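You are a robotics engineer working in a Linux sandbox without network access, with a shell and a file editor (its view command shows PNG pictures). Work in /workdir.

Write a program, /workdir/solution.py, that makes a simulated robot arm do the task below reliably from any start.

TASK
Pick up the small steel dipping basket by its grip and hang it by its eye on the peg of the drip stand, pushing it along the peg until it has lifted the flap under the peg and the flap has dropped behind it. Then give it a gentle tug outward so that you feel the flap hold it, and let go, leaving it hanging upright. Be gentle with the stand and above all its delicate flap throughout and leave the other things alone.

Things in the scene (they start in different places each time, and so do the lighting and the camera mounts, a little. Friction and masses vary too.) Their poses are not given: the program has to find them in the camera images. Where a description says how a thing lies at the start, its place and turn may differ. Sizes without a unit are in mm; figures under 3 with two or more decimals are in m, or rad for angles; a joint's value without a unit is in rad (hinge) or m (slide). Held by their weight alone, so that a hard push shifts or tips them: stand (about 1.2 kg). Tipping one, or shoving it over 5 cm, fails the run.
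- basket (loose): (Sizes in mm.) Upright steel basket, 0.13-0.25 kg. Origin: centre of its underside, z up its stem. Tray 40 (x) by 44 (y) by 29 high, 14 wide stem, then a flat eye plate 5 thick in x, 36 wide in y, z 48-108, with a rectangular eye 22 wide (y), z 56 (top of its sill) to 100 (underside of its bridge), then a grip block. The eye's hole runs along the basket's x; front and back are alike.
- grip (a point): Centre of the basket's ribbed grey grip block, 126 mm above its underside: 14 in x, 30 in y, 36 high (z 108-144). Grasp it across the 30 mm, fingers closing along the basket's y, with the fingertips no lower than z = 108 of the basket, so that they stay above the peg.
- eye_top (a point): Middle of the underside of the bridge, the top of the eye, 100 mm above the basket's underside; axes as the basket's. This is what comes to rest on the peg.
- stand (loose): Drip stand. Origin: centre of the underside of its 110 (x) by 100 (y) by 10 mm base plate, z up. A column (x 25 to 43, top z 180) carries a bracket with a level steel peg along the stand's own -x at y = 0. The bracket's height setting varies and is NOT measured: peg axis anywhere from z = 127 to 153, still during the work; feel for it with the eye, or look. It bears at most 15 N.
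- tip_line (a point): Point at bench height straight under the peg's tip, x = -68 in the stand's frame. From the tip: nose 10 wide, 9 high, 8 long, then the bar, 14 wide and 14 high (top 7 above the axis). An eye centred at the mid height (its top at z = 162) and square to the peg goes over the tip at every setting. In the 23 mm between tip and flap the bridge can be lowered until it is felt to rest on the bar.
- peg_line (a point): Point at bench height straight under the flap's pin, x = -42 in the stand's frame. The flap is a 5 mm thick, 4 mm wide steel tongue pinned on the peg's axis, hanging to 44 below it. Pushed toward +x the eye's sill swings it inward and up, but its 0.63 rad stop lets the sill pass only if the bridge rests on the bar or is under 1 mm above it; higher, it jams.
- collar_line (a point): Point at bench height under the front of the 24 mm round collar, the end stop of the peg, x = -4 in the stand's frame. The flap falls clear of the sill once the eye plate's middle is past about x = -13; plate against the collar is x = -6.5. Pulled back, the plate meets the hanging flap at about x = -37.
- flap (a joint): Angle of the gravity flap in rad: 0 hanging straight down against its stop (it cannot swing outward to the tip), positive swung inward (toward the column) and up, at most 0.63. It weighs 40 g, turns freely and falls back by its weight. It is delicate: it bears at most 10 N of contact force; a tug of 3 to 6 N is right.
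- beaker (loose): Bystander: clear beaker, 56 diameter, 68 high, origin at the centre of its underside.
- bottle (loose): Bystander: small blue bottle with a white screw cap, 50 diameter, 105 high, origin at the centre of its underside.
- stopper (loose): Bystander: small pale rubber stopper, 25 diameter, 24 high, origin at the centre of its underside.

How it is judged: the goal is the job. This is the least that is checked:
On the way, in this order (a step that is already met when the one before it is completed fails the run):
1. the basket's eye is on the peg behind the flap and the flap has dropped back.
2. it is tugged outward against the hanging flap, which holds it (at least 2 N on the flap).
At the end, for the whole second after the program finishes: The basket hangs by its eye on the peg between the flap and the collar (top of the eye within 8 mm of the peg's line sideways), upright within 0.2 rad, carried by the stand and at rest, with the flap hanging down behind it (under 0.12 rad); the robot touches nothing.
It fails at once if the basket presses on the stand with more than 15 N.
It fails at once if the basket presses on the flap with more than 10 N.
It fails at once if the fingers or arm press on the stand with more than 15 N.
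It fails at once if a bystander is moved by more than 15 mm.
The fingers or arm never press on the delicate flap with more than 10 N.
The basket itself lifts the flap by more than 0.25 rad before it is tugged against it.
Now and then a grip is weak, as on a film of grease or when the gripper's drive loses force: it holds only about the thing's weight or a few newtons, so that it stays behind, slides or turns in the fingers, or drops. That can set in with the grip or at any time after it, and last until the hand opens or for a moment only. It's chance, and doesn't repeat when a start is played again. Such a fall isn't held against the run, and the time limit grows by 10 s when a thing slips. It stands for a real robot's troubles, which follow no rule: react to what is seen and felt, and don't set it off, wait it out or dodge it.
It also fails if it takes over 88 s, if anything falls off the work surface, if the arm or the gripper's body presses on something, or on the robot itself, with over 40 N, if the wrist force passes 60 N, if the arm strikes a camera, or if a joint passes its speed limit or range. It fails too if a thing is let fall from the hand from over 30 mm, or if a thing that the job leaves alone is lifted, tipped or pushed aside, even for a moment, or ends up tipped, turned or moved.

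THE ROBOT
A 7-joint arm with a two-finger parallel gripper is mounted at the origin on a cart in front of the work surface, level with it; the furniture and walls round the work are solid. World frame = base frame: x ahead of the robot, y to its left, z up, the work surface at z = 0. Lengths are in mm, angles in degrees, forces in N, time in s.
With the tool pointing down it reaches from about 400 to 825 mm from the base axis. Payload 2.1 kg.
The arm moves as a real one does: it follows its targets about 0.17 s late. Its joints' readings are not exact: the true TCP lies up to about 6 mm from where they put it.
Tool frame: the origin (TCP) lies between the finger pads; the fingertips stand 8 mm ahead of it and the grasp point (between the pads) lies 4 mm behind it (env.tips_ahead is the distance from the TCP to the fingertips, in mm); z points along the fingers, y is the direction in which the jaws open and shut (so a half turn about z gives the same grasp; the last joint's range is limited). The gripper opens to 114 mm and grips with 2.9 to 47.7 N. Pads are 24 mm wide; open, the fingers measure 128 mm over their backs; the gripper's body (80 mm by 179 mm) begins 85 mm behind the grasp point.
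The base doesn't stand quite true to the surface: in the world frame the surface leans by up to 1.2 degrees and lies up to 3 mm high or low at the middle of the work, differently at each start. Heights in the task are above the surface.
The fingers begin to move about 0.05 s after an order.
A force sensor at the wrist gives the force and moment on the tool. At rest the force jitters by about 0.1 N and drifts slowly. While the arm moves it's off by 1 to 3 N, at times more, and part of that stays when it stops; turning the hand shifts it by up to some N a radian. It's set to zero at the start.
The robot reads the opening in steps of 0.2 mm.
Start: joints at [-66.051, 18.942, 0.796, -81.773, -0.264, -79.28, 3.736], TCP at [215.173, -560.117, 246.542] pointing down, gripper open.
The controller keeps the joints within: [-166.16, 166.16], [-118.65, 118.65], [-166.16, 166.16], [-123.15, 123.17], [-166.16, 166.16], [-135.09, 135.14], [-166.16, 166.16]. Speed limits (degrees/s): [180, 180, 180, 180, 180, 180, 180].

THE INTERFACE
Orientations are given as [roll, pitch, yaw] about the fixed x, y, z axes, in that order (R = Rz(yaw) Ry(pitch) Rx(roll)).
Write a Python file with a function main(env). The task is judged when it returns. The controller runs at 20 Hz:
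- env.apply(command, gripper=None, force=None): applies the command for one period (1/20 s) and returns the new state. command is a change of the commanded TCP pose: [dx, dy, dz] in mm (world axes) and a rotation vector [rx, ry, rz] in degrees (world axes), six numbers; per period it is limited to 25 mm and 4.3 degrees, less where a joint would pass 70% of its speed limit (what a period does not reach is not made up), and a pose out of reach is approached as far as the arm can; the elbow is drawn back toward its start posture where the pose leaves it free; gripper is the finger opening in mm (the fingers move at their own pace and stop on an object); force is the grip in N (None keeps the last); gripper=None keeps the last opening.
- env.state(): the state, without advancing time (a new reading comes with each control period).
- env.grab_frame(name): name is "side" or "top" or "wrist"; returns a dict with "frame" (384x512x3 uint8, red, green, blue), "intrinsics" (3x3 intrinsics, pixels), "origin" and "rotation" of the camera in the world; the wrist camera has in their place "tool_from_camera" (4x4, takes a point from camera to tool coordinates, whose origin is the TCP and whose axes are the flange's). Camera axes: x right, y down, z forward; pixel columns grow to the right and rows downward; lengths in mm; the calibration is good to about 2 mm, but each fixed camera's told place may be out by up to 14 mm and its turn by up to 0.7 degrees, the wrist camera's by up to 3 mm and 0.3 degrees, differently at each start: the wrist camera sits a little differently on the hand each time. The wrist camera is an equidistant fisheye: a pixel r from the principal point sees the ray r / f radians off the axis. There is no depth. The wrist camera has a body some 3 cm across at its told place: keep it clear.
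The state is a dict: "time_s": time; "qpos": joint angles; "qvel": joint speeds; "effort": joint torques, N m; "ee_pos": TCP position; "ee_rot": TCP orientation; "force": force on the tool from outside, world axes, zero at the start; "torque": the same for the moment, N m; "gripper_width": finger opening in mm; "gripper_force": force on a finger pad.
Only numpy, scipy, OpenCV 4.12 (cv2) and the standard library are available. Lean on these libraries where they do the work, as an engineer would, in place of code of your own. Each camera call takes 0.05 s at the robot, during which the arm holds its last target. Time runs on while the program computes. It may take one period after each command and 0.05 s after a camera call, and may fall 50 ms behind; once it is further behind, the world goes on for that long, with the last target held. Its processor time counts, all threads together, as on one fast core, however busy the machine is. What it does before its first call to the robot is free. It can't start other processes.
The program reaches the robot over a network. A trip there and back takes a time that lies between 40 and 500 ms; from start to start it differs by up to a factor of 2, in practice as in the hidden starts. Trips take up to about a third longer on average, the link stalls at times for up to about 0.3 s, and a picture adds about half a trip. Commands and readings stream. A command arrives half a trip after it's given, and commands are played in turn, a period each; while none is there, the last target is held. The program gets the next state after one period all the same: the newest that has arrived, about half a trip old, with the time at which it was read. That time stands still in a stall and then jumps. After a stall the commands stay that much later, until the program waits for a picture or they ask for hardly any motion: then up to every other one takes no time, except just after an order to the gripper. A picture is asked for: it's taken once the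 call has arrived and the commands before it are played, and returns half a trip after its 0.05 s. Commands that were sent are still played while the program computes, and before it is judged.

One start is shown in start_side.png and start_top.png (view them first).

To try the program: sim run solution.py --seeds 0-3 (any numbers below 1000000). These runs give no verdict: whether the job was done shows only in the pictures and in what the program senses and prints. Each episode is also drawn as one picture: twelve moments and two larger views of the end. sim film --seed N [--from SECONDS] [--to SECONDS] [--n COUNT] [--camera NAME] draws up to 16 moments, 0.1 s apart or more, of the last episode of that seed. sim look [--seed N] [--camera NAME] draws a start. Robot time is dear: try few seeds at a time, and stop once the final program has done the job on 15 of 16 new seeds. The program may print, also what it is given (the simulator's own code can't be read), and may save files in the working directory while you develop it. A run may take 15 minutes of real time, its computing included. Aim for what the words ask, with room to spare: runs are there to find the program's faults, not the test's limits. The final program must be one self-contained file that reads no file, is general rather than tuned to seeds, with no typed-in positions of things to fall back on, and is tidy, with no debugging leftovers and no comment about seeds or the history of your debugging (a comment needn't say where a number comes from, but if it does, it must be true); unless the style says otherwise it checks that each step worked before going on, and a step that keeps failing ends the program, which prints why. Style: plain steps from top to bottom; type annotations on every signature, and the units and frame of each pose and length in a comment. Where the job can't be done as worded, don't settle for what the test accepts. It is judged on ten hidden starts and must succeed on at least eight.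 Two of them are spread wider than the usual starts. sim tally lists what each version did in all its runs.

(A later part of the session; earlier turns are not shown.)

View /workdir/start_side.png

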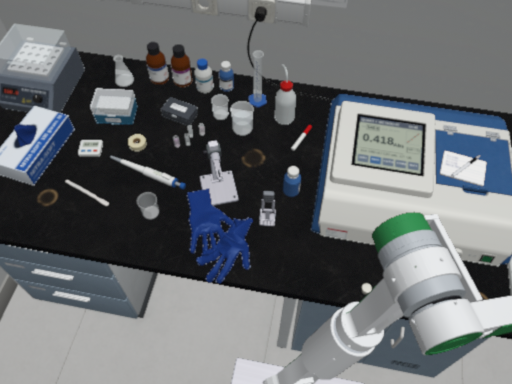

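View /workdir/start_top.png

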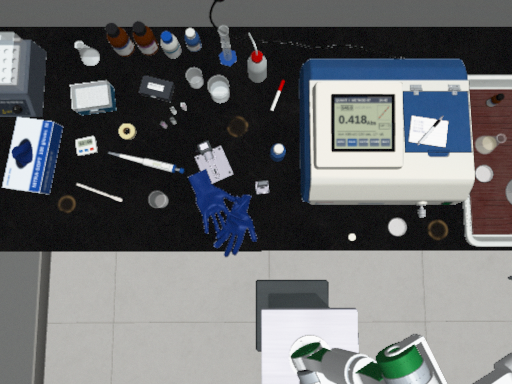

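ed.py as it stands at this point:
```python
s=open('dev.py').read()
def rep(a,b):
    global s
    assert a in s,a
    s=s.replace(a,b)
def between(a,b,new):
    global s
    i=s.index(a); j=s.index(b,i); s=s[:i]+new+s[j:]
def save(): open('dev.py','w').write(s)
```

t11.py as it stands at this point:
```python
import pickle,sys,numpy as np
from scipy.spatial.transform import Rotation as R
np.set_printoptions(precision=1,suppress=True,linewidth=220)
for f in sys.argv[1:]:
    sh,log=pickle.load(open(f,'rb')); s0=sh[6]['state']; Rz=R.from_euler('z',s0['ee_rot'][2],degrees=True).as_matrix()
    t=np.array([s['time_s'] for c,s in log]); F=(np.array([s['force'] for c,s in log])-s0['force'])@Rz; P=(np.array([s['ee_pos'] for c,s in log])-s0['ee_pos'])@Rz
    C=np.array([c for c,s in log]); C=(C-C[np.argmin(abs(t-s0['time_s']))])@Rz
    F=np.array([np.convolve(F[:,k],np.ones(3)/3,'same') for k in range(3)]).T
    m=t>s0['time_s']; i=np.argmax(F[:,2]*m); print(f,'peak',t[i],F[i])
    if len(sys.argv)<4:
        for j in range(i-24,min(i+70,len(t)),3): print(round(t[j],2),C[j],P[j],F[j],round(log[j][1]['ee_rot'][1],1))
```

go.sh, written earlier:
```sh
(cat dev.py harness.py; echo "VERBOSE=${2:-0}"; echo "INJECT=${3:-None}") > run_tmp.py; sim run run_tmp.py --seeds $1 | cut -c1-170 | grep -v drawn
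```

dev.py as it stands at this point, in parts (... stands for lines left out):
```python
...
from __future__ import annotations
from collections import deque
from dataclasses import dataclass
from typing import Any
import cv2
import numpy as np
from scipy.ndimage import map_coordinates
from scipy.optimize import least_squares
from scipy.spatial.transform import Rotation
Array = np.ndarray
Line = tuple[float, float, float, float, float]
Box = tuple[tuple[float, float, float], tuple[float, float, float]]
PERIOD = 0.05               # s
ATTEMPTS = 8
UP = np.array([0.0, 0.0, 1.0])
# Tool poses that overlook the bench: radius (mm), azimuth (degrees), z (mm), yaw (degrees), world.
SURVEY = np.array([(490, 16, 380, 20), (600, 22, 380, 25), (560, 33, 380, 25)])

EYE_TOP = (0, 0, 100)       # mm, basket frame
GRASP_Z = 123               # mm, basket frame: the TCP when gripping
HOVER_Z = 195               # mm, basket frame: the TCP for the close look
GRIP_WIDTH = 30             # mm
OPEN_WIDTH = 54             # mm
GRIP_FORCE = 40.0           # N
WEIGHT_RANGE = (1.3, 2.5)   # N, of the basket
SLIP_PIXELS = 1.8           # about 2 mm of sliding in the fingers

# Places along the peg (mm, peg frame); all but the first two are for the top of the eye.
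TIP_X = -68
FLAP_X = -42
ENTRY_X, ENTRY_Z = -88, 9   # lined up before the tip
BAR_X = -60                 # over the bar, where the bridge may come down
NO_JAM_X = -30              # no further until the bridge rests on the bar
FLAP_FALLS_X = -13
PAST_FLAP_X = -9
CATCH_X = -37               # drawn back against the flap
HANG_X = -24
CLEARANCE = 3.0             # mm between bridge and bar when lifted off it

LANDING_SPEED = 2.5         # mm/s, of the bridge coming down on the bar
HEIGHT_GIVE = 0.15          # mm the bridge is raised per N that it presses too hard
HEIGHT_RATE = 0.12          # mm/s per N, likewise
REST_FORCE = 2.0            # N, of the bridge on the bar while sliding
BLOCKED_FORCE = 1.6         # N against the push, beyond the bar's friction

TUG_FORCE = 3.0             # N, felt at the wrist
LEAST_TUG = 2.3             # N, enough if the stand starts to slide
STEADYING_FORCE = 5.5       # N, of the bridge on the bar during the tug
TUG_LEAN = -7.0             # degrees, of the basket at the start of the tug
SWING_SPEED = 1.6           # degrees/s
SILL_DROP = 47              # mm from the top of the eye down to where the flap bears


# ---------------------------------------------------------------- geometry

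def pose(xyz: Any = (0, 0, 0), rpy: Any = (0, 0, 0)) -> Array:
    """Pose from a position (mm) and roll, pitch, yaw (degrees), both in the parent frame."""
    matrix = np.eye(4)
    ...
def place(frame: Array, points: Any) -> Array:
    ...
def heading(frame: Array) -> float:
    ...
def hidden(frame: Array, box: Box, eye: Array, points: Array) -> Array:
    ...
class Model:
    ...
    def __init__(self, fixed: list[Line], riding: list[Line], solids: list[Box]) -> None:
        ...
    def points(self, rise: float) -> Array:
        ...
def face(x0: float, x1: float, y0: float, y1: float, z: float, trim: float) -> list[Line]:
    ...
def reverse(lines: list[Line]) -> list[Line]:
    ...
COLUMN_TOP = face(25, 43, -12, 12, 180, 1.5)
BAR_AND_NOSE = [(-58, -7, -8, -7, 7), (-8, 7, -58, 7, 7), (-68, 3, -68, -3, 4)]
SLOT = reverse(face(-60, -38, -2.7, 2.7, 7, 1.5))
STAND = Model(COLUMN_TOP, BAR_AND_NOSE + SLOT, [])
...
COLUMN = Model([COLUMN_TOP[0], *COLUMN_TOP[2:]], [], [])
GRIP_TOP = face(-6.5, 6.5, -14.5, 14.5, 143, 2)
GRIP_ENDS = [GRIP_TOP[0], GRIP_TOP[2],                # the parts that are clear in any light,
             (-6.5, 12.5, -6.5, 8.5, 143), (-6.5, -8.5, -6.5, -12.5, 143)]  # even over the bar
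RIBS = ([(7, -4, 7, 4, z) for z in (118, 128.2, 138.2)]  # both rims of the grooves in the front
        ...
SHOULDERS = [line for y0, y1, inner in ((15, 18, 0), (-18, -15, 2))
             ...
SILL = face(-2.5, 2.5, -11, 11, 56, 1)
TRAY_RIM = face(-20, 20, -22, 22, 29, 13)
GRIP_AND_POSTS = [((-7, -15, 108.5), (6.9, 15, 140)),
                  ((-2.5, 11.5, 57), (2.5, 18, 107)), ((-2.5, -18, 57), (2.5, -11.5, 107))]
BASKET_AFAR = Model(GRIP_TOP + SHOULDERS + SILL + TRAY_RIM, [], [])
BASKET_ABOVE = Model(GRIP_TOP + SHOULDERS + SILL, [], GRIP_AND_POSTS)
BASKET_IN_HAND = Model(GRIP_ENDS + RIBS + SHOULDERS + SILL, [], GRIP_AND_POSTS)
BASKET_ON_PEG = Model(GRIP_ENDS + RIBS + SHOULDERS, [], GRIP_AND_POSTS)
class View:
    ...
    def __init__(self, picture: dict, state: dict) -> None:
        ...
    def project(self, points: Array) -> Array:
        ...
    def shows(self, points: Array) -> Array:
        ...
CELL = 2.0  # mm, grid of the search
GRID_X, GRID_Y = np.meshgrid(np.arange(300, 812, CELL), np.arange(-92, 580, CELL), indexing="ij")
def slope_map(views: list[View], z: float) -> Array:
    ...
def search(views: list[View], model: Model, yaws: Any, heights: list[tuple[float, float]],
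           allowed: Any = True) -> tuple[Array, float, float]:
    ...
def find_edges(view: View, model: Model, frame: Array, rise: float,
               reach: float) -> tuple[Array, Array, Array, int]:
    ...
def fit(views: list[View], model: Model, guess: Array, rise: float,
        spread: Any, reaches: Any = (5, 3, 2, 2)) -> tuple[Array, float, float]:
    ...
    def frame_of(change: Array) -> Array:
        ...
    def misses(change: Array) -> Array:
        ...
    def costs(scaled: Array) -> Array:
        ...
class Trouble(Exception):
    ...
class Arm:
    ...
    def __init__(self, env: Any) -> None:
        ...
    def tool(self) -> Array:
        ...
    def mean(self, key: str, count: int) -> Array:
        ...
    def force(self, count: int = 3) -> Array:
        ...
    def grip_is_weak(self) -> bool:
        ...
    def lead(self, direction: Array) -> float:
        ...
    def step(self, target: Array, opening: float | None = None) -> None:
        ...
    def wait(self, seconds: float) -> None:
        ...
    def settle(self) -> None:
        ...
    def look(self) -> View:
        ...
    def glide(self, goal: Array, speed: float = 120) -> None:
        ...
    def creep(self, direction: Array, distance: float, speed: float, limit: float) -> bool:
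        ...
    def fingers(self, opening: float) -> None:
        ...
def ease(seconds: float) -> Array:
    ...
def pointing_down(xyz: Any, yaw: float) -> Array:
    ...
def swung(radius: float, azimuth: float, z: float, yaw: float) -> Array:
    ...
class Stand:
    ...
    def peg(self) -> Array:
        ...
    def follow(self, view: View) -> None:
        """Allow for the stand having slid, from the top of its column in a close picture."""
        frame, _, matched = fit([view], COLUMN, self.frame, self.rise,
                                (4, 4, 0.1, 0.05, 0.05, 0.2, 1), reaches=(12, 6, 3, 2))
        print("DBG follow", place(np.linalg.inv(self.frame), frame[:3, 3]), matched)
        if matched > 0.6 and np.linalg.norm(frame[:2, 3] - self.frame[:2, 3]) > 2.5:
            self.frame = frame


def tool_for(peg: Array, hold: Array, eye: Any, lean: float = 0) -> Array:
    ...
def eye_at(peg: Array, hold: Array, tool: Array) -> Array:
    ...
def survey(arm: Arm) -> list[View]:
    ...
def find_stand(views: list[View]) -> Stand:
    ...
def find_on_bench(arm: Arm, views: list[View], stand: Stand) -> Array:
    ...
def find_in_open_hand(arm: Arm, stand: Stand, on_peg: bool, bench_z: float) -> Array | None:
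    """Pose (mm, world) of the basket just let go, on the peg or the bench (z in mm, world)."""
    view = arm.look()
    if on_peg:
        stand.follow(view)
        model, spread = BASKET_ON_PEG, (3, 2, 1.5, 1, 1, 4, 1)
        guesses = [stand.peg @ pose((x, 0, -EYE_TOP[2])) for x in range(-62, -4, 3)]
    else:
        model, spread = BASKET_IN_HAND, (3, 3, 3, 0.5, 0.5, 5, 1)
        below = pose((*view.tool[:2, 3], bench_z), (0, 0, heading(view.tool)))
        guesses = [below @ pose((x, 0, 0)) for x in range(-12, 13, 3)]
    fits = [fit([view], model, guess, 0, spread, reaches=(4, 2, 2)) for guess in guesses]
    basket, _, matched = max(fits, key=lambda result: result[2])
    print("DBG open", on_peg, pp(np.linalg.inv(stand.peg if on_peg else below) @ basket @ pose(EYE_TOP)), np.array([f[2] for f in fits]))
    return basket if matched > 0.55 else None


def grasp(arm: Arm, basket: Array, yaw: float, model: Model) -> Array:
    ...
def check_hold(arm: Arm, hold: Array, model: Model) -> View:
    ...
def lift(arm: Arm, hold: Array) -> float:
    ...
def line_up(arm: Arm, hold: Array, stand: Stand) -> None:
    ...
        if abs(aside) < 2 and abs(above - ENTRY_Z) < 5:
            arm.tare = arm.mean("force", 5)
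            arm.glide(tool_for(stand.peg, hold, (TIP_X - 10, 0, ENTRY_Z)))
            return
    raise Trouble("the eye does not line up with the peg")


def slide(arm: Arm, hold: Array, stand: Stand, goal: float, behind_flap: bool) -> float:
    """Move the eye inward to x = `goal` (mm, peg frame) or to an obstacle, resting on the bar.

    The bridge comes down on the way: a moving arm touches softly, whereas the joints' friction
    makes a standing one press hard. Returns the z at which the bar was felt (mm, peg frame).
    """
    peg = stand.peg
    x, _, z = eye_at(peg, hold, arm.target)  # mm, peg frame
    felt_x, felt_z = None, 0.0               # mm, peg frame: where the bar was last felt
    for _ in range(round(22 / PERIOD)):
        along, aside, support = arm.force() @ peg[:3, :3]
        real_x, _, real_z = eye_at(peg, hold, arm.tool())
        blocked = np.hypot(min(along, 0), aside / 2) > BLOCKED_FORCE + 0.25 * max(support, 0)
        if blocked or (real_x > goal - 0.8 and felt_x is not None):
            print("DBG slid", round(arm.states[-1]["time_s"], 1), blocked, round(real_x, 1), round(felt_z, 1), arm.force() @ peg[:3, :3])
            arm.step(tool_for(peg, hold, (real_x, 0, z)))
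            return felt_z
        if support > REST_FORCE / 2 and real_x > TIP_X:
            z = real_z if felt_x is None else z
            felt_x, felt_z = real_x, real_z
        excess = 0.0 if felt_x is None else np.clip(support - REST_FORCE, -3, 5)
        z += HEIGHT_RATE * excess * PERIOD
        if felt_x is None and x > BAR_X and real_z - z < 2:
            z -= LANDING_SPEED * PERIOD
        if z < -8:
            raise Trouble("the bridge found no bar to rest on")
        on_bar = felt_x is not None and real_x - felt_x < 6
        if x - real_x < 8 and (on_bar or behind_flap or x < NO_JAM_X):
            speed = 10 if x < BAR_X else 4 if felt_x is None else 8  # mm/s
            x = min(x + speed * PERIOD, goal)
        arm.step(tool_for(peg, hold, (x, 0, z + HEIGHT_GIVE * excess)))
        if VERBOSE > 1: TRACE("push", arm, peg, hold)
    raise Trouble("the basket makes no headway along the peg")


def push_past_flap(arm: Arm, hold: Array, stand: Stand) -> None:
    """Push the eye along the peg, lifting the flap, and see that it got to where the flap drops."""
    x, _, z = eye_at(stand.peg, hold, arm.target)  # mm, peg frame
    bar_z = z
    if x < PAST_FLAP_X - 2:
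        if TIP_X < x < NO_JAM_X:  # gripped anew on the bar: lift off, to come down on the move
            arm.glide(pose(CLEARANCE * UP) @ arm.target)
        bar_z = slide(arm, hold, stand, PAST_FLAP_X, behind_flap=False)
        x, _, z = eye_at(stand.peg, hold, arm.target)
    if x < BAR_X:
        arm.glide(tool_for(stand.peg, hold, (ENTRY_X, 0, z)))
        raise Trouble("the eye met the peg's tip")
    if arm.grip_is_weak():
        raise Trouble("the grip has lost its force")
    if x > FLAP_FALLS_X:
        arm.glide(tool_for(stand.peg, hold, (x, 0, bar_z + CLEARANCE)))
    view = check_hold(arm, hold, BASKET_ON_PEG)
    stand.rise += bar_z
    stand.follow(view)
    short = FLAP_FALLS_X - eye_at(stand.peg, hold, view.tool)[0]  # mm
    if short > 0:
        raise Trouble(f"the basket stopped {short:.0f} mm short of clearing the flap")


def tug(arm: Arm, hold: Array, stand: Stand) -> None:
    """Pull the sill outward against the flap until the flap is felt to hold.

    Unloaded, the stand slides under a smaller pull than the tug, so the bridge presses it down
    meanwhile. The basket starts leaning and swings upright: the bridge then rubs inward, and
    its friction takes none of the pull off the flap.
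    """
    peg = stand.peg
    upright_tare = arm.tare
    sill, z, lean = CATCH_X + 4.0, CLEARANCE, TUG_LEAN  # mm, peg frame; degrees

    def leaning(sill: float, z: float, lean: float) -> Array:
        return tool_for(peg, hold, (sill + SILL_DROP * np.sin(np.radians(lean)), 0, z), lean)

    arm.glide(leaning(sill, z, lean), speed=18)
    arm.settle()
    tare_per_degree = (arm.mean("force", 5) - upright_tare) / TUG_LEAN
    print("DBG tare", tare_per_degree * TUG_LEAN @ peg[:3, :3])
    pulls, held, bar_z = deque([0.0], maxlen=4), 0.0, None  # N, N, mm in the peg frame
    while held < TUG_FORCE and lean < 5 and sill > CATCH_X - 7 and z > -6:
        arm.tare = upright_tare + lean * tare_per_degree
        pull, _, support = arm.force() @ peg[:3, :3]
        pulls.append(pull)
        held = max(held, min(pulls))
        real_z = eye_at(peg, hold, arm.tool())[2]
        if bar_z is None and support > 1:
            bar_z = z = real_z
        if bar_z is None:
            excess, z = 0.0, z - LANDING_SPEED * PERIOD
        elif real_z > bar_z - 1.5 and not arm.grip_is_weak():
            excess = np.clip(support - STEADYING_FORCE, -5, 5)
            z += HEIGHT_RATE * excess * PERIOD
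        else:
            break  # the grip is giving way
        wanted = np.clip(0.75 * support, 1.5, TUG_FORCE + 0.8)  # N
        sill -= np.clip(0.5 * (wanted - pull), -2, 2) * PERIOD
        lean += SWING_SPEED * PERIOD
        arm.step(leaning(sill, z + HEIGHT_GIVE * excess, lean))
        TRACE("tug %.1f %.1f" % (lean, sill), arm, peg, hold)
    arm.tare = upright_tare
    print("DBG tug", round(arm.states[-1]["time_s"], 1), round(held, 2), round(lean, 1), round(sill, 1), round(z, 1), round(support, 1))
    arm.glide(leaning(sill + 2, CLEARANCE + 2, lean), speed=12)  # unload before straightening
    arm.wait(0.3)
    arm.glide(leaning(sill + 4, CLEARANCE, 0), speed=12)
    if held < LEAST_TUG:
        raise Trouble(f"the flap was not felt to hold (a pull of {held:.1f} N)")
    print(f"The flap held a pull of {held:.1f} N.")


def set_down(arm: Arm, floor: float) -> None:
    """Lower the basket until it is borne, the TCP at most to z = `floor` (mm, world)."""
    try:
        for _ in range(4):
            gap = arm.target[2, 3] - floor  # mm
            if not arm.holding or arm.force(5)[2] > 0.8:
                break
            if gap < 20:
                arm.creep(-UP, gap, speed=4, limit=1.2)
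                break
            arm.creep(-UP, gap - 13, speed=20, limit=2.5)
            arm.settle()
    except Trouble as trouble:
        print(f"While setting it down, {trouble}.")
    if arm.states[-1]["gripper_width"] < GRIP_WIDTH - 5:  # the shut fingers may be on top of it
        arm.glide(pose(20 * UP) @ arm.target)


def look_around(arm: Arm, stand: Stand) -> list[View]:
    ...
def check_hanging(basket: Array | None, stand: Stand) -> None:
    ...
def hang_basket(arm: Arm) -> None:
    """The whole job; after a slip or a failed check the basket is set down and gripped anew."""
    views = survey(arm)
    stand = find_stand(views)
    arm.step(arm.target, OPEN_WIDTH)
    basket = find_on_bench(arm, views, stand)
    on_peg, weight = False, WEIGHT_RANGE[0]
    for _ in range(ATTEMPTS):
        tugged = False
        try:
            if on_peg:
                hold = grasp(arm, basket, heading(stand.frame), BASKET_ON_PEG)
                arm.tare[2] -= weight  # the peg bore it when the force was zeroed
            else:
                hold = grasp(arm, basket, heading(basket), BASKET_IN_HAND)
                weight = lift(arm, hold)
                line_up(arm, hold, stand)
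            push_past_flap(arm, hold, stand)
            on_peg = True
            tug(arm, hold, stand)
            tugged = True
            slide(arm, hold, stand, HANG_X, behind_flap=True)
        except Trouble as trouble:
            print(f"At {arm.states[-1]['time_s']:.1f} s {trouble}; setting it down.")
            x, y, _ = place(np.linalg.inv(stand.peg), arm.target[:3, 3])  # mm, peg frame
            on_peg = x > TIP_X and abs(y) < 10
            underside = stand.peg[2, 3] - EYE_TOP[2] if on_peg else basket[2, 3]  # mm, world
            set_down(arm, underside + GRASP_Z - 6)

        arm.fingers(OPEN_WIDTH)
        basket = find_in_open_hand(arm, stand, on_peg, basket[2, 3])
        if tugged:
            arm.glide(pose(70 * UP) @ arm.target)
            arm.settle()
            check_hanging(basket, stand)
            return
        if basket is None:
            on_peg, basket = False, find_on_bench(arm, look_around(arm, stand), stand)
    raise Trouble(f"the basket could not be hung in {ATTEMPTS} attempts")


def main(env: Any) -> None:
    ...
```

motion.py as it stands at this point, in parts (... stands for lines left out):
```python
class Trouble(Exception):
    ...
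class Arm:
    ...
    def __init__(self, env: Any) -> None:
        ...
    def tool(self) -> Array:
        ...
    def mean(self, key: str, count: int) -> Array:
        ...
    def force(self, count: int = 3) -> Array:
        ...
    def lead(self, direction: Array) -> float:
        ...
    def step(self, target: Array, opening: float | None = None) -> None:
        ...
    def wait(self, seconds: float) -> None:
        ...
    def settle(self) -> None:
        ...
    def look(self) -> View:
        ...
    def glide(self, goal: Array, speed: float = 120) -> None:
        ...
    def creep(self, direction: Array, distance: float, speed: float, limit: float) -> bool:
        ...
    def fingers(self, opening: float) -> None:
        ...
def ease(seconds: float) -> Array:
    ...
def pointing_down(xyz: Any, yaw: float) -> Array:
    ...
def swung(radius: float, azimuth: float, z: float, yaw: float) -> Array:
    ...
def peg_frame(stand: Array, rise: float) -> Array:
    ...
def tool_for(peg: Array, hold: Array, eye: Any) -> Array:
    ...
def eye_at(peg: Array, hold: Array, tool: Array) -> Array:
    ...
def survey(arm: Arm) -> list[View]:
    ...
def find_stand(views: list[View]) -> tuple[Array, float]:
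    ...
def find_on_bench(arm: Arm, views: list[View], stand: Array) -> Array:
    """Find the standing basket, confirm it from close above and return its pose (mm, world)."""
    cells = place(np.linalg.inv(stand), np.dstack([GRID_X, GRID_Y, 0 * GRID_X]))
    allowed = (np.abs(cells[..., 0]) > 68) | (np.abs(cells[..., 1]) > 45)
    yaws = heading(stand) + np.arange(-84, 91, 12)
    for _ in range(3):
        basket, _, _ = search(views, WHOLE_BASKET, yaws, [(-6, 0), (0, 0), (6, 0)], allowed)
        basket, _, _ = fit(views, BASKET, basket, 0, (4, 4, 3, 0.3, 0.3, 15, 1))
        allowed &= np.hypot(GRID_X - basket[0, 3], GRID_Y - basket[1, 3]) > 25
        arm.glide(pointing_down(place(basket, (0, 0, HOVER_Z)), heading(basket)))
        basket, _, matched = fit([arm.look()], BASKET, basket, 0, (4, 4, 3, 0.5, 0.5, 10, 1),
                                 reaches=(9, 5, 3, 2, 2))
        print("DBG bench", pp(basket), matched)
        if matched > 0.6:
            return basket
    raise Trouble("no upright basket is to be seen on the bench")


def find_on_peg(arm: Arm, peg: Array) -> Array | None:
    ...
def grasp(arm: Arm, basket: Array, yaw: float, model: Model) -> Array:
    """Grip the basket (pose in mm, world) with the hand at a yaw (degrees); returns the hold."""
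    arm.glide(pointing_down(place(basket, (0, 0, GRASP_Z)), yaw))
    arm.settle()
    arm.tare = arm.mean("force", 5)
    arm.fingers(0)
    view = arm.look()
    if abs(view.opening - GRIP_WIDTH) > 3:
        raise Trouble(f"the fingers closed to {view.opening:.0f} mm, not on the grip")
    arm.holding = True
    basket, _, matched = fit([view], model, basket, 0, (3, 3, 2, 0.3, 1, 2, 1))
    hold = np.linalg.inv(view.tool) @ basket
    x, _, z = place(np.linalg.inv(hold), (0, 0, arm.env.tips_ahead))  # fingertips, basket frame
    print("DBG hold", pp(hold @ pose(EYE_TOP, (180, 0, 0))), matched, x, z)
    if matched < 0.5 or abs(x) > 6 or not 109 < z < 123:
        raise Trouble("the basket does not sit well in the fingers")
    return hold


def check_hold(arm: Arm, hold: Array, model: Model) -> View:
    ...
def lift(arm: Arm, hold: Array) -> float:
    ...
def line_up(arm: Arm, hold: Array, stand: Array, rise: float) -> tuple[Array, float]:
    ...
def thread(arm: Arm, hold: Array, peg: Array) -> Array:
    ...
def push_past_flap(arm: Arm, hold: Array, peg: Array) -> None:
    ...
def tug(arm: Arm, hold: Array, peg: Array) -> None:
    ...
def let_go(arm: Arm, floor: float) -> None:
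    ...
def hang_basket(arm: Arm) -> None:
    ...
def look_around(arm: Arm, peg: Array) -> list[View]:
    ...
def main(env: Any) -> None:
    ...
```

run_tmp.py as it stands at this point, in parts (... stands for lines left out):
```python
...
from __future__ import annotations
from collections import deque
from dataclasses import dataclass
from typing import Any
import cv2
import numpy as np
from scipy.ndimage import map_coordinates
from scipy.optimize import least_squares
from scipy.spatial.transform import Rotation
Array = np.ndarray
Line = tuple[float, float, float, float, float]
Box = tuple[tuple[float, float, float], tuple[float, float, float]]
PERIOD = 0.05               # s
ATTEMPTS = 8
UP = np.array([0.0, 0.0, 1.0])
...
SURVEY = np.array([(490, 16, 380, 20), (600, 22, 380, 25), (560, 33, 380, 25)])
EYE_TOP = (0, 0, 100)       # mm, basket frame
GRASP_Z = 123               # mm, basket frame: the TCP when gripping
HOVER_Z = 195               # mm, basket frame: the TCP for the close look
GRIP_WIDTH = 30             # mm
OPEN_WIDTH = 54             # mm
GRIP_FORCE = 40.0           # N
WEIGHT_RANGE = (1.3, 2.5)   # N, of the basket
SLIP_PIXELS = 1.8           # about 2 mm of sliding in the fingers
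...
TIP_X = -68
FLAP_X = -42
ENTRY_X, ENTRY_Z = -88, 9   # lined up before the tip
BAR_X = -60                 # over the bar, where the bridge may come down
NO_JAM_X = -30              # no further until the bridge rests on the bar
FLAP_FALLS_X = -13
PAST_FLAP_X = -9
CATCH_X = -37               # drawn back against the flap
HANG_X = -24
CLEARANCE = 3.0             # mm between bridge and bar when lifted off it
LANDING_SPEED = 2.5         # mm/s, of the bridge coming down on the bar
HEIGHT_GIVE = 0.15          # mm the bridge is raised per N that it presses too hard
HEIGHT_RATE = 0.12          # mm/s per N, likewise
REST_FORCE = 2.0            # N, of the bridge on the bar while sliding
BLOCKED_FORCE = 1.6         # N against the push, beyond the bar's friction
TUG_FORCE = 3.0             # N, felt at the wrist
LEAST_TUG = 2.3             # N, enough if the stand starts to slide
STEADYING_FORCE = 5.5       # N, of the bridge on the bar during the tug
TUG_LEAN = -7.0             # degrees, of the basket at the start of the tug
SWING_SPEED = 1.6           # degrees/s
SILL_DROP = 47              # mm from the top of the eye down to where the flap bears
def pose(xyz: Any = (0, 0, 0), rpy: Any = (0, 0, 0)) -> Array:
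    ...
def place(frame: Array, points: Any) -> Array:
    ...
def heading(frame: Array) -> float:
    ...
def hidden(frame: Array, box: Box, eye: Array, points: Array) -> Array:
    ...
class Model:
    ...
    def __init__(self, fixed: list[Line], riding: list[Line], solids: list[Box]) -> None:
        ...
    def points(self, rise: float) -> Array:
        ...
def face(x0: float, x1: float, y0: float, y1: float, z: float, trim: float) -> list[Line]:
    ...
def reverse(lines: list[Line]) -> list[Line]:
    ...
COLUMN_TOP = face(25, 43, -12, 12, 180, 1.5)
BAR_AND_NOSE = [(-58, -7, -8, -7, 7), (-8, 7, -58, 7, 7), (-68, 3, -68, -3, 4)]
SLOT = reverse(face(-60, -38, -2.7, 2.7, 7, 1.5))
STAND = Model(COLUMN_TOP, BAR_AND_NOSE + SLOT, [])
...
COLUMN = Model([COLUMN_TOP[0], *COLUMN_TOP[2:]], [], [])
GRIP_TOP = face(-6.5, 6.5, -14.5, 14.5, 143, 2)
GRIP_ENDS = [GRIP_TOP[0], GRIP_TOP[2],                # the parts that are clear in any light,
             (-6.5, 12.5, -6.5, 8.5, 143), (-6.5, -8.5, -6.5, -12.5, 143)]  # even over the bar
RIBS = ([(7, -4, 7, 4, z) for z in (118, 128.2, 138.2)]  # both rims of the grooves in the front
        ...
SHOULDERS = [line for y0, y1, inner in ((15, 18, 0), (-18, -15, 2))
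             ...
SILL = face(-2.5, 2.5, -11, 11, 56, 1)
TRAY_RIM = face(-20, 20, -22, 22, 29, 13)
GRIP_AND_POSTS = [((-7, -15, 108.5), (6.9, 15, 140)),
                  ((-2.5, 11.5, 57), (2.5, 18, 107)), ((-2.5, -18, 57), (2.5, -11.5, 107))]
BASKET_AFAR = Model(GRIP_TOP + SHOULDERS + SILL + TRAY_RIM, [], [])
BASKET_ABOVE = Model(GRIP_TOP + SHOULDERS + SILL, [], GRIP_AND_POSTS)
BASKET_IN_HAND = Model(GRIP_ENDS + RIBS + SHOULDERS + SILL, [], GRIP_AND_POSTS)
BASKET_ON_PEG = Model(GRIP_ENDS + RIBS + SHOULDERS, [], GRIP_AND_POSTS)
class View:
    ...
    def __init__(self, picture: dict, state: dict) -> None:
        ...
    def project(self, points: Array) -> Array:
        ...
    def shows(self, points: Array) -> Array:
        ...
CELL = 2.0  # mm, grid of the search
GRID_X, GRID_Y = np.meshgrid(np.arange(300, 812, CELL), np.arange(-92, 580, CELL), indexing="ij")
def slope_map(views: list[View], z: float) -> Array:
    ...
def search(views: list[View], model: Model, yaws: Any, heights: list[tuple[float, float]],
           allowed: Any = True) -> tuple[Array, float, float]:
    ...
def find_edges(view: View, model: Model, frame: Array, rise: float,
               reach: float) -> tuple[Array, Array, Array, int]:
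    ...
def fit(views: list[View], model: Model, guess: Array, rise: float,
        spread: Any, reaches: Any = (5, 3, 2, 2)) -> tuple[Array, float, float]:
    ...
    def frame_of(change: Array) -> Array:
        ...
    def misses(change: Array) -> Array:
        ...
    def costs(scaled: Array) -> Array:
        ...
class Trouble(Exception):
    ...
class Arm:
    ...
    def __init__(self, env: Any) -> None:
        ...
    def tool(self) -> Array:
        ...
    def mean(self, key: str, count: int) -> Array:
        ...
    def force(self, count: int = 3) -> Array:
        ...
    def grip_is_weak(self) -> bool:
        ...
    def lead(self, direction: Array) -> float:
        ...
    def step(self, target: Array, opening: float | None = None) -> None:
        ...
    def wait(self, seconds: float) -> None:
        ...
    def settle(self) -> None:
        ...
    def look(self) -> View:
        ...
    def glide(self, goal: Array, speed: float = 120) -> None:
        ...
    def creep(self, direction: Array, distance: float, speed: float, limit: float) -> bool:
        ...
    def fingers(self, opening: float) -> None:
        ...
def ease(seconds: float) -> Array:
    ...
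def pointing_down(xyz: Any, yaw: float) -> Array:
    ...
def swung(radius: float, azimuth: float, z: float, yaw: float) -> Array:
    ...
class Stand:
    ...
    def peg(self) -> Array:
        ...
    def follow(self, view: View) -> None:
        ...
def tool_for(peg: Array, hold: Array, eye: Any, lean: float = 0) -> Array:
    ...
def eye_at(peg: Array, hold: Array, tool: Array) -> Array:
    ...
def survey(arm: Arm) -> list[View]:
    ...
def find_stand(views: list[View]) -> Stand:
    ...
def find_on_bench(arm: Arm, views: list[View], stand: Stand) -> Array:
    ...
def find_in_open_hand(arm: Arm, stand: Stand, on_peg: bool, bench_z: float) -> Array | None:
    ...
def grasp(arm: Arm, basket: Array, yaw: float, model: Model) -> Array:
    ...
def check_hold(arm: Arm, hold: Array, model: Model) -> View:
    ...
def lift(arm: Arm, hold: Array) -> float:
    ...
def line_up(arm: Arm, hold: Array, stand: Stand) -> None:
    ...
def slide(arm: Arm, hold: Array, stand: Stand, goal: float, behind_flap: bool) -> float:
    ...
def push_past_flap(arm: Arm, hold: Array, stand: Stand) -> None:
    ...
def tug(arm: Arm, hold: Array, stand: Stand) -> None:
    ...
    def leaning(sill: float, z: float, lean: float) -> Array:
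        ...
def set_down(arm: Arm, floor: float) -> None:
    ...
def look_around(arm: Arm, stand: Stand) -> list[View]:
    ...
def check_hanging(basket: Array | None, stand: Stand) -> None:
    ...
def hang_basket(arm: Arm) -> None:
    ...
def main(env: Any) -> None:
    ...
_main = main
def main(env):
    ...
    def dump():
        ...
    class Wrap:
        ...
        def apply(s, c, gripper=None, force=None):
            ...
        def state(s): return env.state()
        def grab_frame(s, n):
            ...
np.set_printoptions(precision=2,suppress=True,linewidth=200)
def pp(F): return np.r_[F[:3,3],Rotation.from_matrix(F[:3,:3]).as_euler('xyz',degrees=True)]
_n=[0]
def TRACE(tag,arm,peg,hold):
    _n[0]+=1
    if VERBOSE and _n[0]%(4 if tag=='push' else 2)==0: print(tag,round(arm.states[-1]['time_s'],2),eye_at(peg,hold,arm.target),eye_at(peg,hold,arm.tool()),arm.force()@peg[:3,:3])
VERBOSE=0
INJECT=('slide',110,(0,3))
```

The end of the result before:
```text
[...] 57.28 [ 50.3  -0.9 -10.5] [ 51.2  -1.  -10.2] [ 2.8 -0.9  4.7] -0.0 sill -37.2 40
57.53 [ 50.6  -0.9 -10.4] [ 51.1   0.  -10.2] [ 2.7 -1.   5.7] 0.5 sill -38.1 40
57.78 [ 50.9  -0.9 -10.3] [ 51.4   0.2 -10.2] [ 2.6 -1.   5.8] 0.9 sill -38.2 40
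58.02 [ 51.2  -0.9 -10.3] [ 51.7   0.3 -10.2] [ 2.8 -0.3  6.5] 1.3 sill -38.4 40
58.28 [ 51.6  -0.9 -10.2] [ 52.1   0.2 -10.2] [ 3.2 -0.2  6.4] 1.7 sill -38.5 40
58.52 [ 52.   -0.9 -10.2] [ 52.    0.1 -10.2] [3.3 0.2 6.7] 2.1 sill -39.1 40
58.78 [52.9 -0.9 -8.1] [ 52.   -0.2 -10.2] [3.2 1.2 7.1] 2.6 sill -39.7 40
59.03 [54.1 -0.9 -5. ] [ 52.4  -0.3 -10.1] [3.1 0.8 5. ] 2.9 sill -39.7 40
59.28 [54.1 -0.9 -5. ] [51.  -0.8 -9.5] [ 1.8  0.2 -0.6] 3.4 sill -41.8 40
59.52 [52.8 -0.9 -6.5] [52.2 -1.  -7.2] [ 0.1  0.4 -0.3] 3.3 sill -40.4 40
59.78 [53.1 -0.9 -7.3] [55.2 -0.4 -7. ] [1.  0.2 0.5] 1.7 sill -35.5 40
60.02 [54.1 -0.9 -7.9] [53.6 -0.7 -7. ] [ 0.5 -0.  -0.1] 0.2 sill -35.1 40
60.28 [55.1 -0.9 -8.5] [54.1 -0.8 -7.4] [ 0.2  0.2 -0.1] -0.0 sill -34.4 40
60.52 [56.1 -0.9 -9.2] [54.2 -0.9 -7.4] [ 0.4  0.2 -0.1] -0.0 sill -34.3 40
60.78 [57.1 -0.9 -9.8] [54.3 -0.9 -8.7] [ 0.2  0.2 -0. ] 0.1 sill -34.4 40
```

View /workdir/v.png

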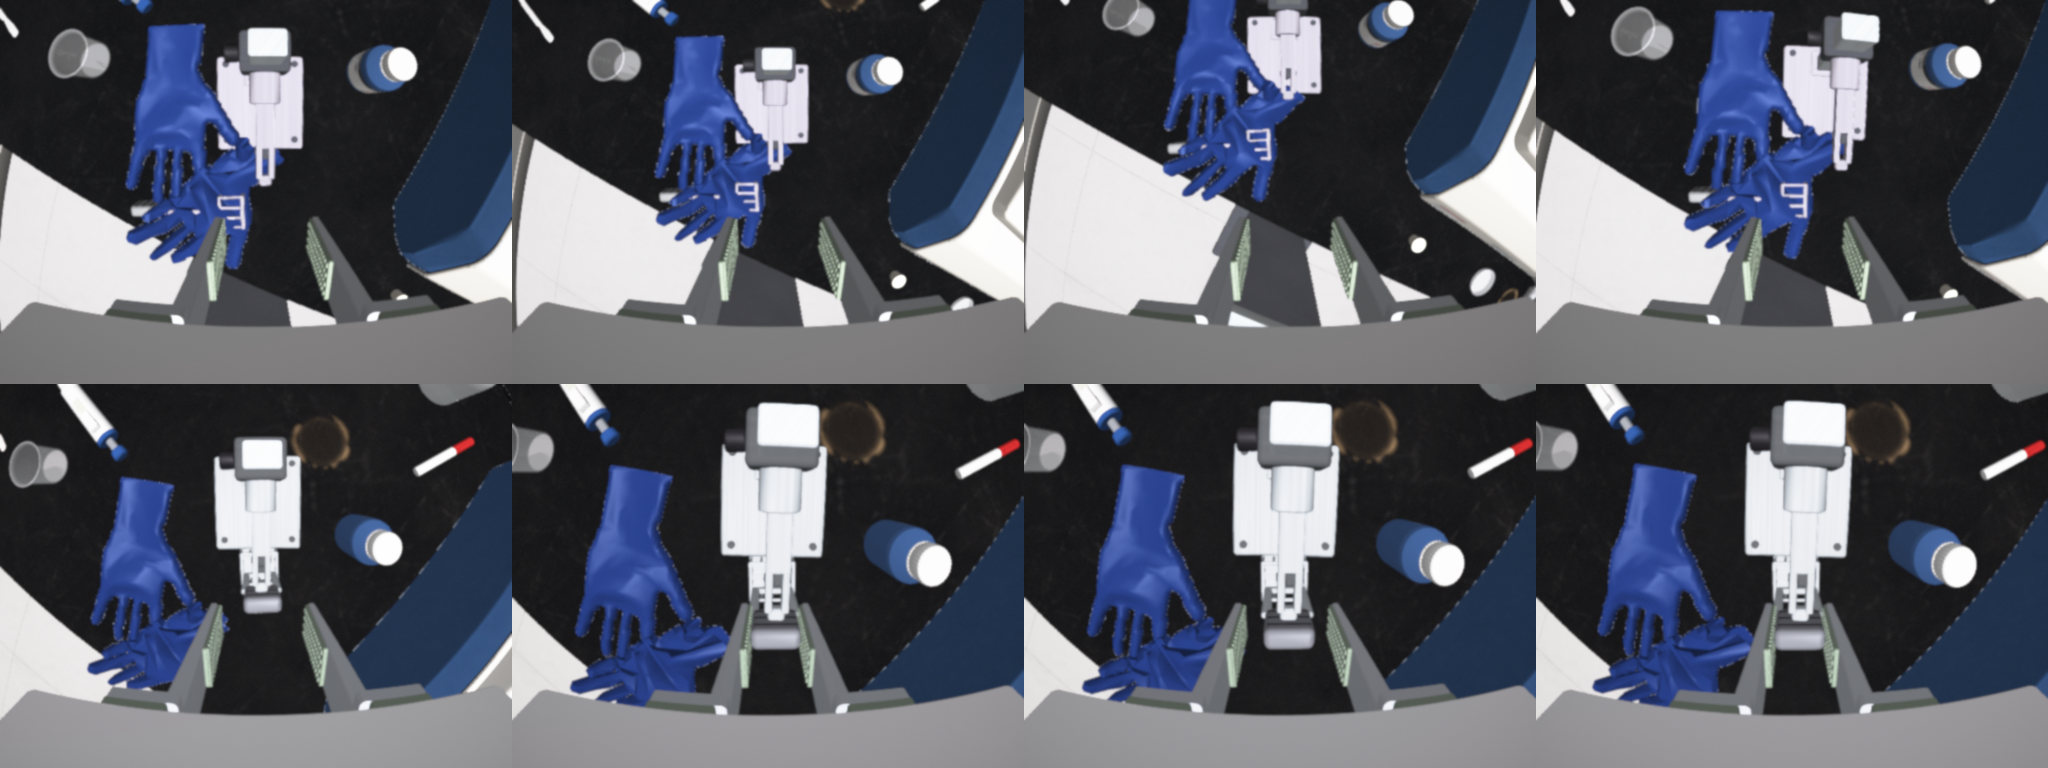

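```bash
cd /workdir; python3 - <<'E'
from ed import *
rep("goal: float, behind_flap: bool) -> float:","goal: float) -> float:")
rep("    felt_x, felt_z = None, 0.0 ","    no_jam_x = max(NO_JAM_X, x + 5)          # mm, peg frame: no further until the bar is felt\n    felt_x, felt_z = None, 0.0 ")
rep("(on_bar or behind_flap or x < NO_JAM_X)","(on_bar or x < no_jam_x)")
rep(", behind_flap=False)",")"); rep(", behind_flap=True)",")")
rep("if TIP_X < x < NO_JAM_X:  # gripped anew on the bar: lift off, to come down on the move","if TIP_X < x < NO_JAM_X + 3:  # gripped anew on the bar: lift off, to land on the move")
rep("NO_JAM_X = -30              # no further until the bridge rests on the bar","NO_JAM_X = -30              # the flap is still well off its stop")
rep("    short = FLAP_FALLS_X - eye_at(stand.peg, hold, view.tool)[0]  # mm","    sill = place(np.linalg.inv(stand.peg) @ view.tool @ hold, SILL_POINT)  # mm, peg frame\n    short = FLAP_FALLS_X - sill[0]")
rep("SILL_DROP = 47              # mm from the top of the eye down to where the flap bears\n","")
rep("GRASP_Z = 123","SILL_POINT = (0, 0, 53)     # mm, basket frame: where the flap bears\nGRASP_Z = 123")
between("def tug(","def set_down(",'''def tug(arm: Arm, hold: Array, stand: Stand) -> None:
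    """Pull the sill outward against the flap until the flap is felt to hold.

    Unloaded, the stand slides under a smaller pull than the tug, so the bridge presses it down
    meanwhile. The basket starts leaning and swings upright: the bridge then rubs inward, and
    its friction takes none of the pull off the flap.
    """
    peg, upright_tare = stand.peg, arm.tare

    def leaning(sill_x: float, bridge_z: float, lean: float) -> Array:
        """Tool pose (mm, world) for the sill's x and the bridge's z (mm, peg frame) and a lean."""
        bridge_x = sill_x + (EYE_TOP[2] - SILL_POINT[2]) * np.sin(np.radians(lean))
        return tool_for(peg, hold, (bridge_x, 0, bridge_z), lean)

    x, z, lean = CATCH_X + 3.5, CLEARANCE, -TUG_LEAN  # mm, peg frame; degrees
    arm.glide(leaning(x, z, lean), speed=18)
    arm.settle()
    tare_per_degree = (arm.mean("force", 5) - upright_tare) / lean
    print("DBG tare", tare_per_degree * lean @ peg[:3, :3])
    pulls, held = deque([0.0], maxlen=4), 0.0  # N; `held` is the most that lasted four periods
    last_x, bar_z = CATCH_X - 10.0, None       # mm, peg frame
    while held < TUG_FORCE and x > last_x and z > -6 and lean < TUG_LEAN and not arm.grip_is_weak():
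        arm.tare = upright_tare + lean * tare_per_degree
        pull, _, support = arm.force() @ peg[:3, :3]
        real_z = eye_at(peg, hold, arm.tool())[2]
        pulls.append(pull)
        held = max(held, min(pulls))
        if held > LEAST_TUG:
            last_x = max(last_x, x - 2.5)  # further than this, the stand is being dragged
        if bar_z is None and support > 1:
            bar_z = z = real_z
        if bar_z is None:
            excess, z = 0.0, z - LANDING_SPEED * PERIOD
        elif real_z > bar_z - 1.5:
            excess = np.clip(support - STEADYING_FORCE, -5, 5)
            z += HEIGHT_RATE * excess * PERIOD
        else:
            break  # the fingers are sliding down the grip
        wanted = np.clip(0.75 * support, 1.5, TUG_FORCE + 0.9)  # N, as much as the stand will take
        x -= np.clip(0.55 * (wanted - pull), -2, 2) * PERIOD
        lean += SWING_SPEED * PERIOD
        arm.step(leaning(x, z + HEIGHT_GIVE * excess, lean))
        TRACE("tug %.1f %.1f" % (lean, x), arm, peg, hold)
    arm.tare = upright_tare
    print("DBG tug", round(arm.states[-1]["time_s"], 1), round(held, 2), round(lean, 1), round(x, 1), round(z, 1))
    # Ease the pull first, then the bridge's load, and only then straighten the basket.
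    arm.glide(leaning(x + 3, z + 1, lean))
    arm.glide(leaning(x + 6, CLEARANCE + 2, lean))
    arm.wait(0.2)
    arm.glide(leaning(x + 7, CLEARANCE, 0), speed=8)
    if held < LEAST_TUG:
        raise Trouble(f"the flap was not felt to hold (a pull of {held:.1f} N)")
    print(f"The flap held a pull of {held:.1f} N.")


''')
rep("TUG_LEAN = -7.0             # degrees, of the basket at the start of the tug","TUG_LEAN = 8.0              # degrees: the most the basket leans either way in the tug")
rep("if matched < 0.5 or abs(x) > 6","if matched < 0.4 or abs(x) > 6")
rep("basket if matched > 0.55","basket if matched > 0.5")
rep("        if matched > 0.6:\n            return basket\n","        if matched > 0.68:\n            return basket\n        arm.glide(pose(50 * UP) @ arm.target)\n")
rep("frame[:2, 3] - self.frame[:2, 3]) > 2.5","frame[:2, 3] - self.frame[:2, 3]) > 2")
save()
E
sh go.sh 55 0 "('slide',110,(0,3))"; sh go.sh 5,54,56,57,58 > o.txt; cat o.txt; python3 t11.py $(grep -o 'd/r_.*pkl' o.txt)
```

```text
seed 55: ran (55.19 s, 0.85 s of it while the program computed)
  peaks (forces smoothed over 0.04 s; joint_speed as a share of its limit): {'wrist_N': 4.96, 'joint_speed': 0.36}
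  printed:
    DBG bench [417.86 106.6    6.05   0.48   1.05  86.52] 0.8412698412698413
    DBG hold [-0.14  0.09 23.68  0.46 -0.59  0.1 ] 1.0 -0.027073506969288313 115.68392306062273
    DBG check 17.6 1.0 0.11 40.0
    DBG weight [-0.18  0.3  -2.11]
    DBG check 22.8 0.98 0.31 40.0
    DBG lineup [530.16 418.43   0.24   0.13   0.48  26.53] 142.7 0.68 [-88.42   0.68   7.14]
    inject 28.85
    DBG slid 33.9 False -9.5 -0.3 [-0.42  0.17  1.64]
    At 34.0 s the grip has lost its force; setting it down.
    DBG follow [ 0.17  0.75 -0.  ] 1.0
    DBG open True [-9.66 -0.35 -1.78 -0.25  0.73  0.01] [0.25 0.14 0.14 0.18 0.36 0.28 0.33 0.14 0.2  0.18 0.23 0.28 0.38 0.36 0.44 0.24 0.44 0.57 1.   0.64]
    DBG hold [-1.1   0.21 24.43 -0.26 -1.13 -0.26] 1.0 0.778900340841538 116.44451455090112
    DBG check 39.0 1.0 0.24 40.0
    DBG follow [ 0.07  0.66 -0.  ] 1.0
    DBG tare [ 0.19 -0.01  0.27]
    DBG tug 47.2 3.02 1.0 -40.7 0.3
    The flap held a pull of 3.0 N.
    DBG slid 50.6 False -24.5 0.5 [-0.03 -0.03  1.8 ]
    DBG follow [-0.74  0.61 -0.01] 1.0
    DBG open True [-23.8   -0.43   0.32  -0.22   0.61   0.  ] [0.19 0.17 0.17 0.24 0.18 0.31 0.31 0.33 0.38 0.36 0.38 0.51 0.59 1.   0.74 0.71 0.44 0.45 0.32 0.35]
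    The basket hangs on the peg behind the flap.
    d/r_20724.27.pkl
1 run
seed 5: ran (51.61 s, 1.18 s of it while the program computed)
  peaks (forces smoothed over 0.04 s; joint_speed as a share of its limit): {'wrist_N': 6.13, 'joint_speed': 0.19}
  printed:
    DBG bench [441.06  78.4   -2.42   0.55  -0.15  39.69] 0.8571428571428571
    DBG hold [ 0.47  2.   23.72  0.97  0.4   0.26] 0.9607843137254902 -0.367101521855041 115.68626113343493
    DBG check 18.9 1.0 0.07 40.0
    DBG weight [-0.06  0.18 -1.76]
    DBG check 22.4 1.0 0.06 40.0
    DBG lineup [570.08 235.    -1.02   0.03  -0.1   27.67] 127.7 0.85 [-88.54   0.53  11.59]
    DBG slid 33.6 False -9.8 1.4 [-1.01 -0.35  2.86]
    DBG check 34.3 0.71 0.43 40.0
    DBG follow [ 0.1   0.89 -0.01] 0.9615384615384616
    DBG tare [-1.04 -0.08 -0.59]
    DBG tug 42.5 3.07 0.7 -39.5 -0.7
    The flap held a pull of 3.1 N.
    DBG slid 46.2 False -24.7 -0.1 [-0.61  0.13  1.98]
    DBG follow [ 0.38  0.66 -0.01] 1.0
    DBG open True [-24.35   0.11  -0.65   0.63  -0.69  -0.5 ] [0.11 0.11 0.1  0.21 0.18 0.33 0.33 0.36 0.26 0.26 0.23 0.67 0.9  0.9  0.56 0.59 0.26 0.24 0.29 0.29]
    The basket hangs on the peg behind the flap.
    d/r_20806.08.pkl
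seed 54: ran (53.28 s, 1.17 s of it while the program computed)
  peaks (forces smoothed over 0.04 s; joint_speed as a share of its limit): {'wrist_N': 5.8, 'joint_speed': 0.45}
  printed:
    DBG bench [486.48  73.37  -1.93   0.28  -0.38 109.4 ] 0.873015873015873
    DBG hold [-0.3  -0.49 23.48  0.35  0.9  -0.4 ] 1.0 0.539677904405878 115.47805573912493
    DBG check 19.4 1.0 0.12 40.0
    DBG weight [ 0.04 -0.13 -2.25]
    DBG check 24.2 1.0 0.12 40.0
    DBG lineup [663.16 246.02  -2.4   -0.29  -0.    36.73] 128.8 0.68 [-88.79  -0.22  11.02]
    DBG slid 35.4 False -9.6 1.2 [-0.34  0.    1.92]
    DBG check 36.2 1.0 0.41 40.0
    DBG follow [ 0.07  0.66 -0.  ] 0.9230769230769231
    DBG tare [ 0.48 -0.06  0.34]
    DBG tug 44.8 3.02 1.6 -40.4 -0.5
    The flap held a pull of 3.0 N.
    DBG slid 48.5 False -24.8 -0.0 [-0.47  0.1   2.07]
    DBG follow [-1.65  0.61 -0.01] 1.0
    DBG open True [-24.87  -0.16  -0.59   0.8   -0.39   0.01] [0.12 0.12 0.11 0.17 0.1  0.23 0.33 0.34 0.26 0.33 0.23 0.54 1.   1.   0.77 0.42 0.44 0.24 0.32 0.29]
    The basket hangs on the peg behind the flap.
    d/r_20809.09.pkl
seed 56: ran (55.1 s, 0.99 s of it while the program computed)
  peaks (forces smoothed over 0.04 s; joint_speed as a share of its limit): {'wrist_N': 4.86, 'joint_speed': 0.4}
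  printed:
    DBG bench [485.57  86.39   2.18   0.43   1.31  93.31] 0.8387096774193549
    DBG hold [-0.84  1.1  24.3   0.45 -0.51 -0.17] 0.9791666666666666 0.6981792129233586 116.29685434769266
    DBG check 21.0 0.98 0.55 40.0
    DBG weight [ 0.01 -0.18 -2.02]
    DBG check 24.9 0.96 0.19 40.0
    DBG lineup [608.91 286.58  -3.77  -0.41   0.31  41.79] 144.9 0.7 [-88.96  -0.75   7.88]
    DBG slid 36.8 False -9.6 -2.2 [-0.   -0.05  1.1 ]
    DBG check 38.2 1.0 0.48 40.0
    DBG follow [-0.24  0.8   0.  ] 1.0
    DBG tare [-0.13  0.12  0.58]
    DBG tug 46.5 3.02 0.6 -40.7 -0.0
    The flap held a pull of 3.0 N.
    DBG slid 50.2 False -24.6 0.1 [-0.23 -0.27  2.42]
    DBG follow [-1.13  0.84  0.  ] 1.0
    DBG open True [-24.71  -0.35  -0.82   0.3    0.61   0.43] [0.15 0.15 0.11 0.15 0.15 0.21 0.26 0.26 0.28 0.26 0.31 0.49 1.   1.   0.71 0.71 0.42 0.21 0.26 0.26]
    The basket hangs on the peg behind the flap.
    d/r_20813.56.pkl
seed 57: ran (50.48 s, 0.96 s of it while the program computed)
  peaks (forces smoothed over 0.04 s; joint_speed as a share of its limit): {'wrist_N': 4.5, 'joint_speed': 0.23}
  printed:
    DBG bench [541.74  93.54   2.74  -0.09   0.15  52.38] 0.8412698412698413
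    DBG hold [ 0.33  0.64 24.07 -0.11  0.41 -0.31] 1.0 -0.20717130079960372 116.07216595534918
    DBG check 18.6 0.98 0.3 40.0
    DBG weight [ 0.07  0.02 -2.28]
    DBG check 22.3 1.0 0.33 40.0
    DBG lineup [666.74 238.94   2.75  -0.09  -0.2   29.72] 136.1 0.78 [-89.29  -0.21  11.73]
    DBG slid 33.3 False -9.6 2.3 [-0.69  0.27  2.6 ]
    DBG check 34.1 1.0 0.29 40.0
    DBG follow [-0.16  0.74  0.01] 0.9615384615384616
    DBG tare [ 0.29 -0.12  0.15]
    DBG tug 41.6 3.28 -0.2 -39.4 -0.8
    The flap held a pull of 3.3 N.
    DBG slid 45.3 False -24.7 -0.2 [-0.54  0.18  2.18]
    DBG follow [-0.63  0.83  0.01] 1.0
    DBG open True [-24.75  -0.13  -0.46  -0.02  -0.08   0.25] [0.11 0.11 0.1  0.18 0.23 0.23 0.31 0.31 0.26 0.26 0.21 0.54 1.   1.   0.76 0.44 0.44 0.18 0.29 0.26]
    The basket hangs on the peg behind the flap.
    d/r_20802.31.pkl
seed 58: ran (64.15 s, 1.24 s of it while the program computed)
  peaks (forces smoothed over 0.04 s; joint_speed as a share of its limit): {'wrist_N': 5.7, 'joint_speed': 0.46}
  printed:
    DBG bench [530.   170.73   1.31   0.46   0.19  97.22] 0.873015873015873
    DBG hold [ 0.    0.55 24.3   0.52  0.62  0.29] 0.9807692307692307 0.17047557937705005 116.29464656049853
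    DBG check 18.6 0.6 3.78 9.0
    At 18.6 s the basket has slipped in the fingers; setting it down.
    DBG open False [ 0.05 -1.91 96.96  0.52 -0.69  0.19] [0.14 0.32 0.33 0.51 1.   1.   0.75 0.25 0.32]
    DBG hold [ 0.27 -0.18 23.86  0.49  0.85  0.03] 1.0 -0.03929502451317189 115.86789976619303
    DBG check 29.3 1.0 0.1 40.0
    DBG weight [ 0.02  0.1  -1.24]
    DBG check 33.7 1.0 0.18 40.0
    DBG lineup [603.72 285.8   -4.49  -0.05   0.03  25.54] 153.4 0.69 [-89.58  -0.17  11.48]
    DBG slid 46.1 False -9.8 -1.8 [-0.37  0.11  1.75]
    DBG check 46.8 0.96 0.16 40.0
    DBG follow [-0.83  0.39  0.01] 1.0
    DBG tare [0.03 0.25 0.97]
    DBG tug 55.5 3.03 1.4 -41.2 -0.3
    The flap held a pull of 3.0 N.
    DBG slid 59.3 False -24.6 0.1 [-0.67 -0.1   1.61]
    DBG follow [-2.15  0.15 -0.  ] 1.0
    DBG open True [-22.73  -0.55  -0.62   0.49   0.43  -0.11] [0.19 0.19 0.24 0.18 0.2  0.28 0.18 0.33 0.33 0.33 0.42 0.41 0.56 0.97 0.97 0.69 0.39 0.36 0.21 0.32]
    The basket hangs on the peg behind the flap.
    d/r_20909.43.pkl
5 run
d/r_20806.08.pkl peak 42.775 [3.9 0.7 5.9]
d/r_20809.09.pkl peak 45.0167 [2.7 0.7 6.9]
d/r_20813.56.pkl peak 46.775 [ 3.2 -0.8  5.7]
d/r_20802.31.pkl peak 40.6417 [-0.1 -0.2  5.4]
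d/r_20909.43.pkl peak 55.8 [-4.2 -9.5  4.8]
```

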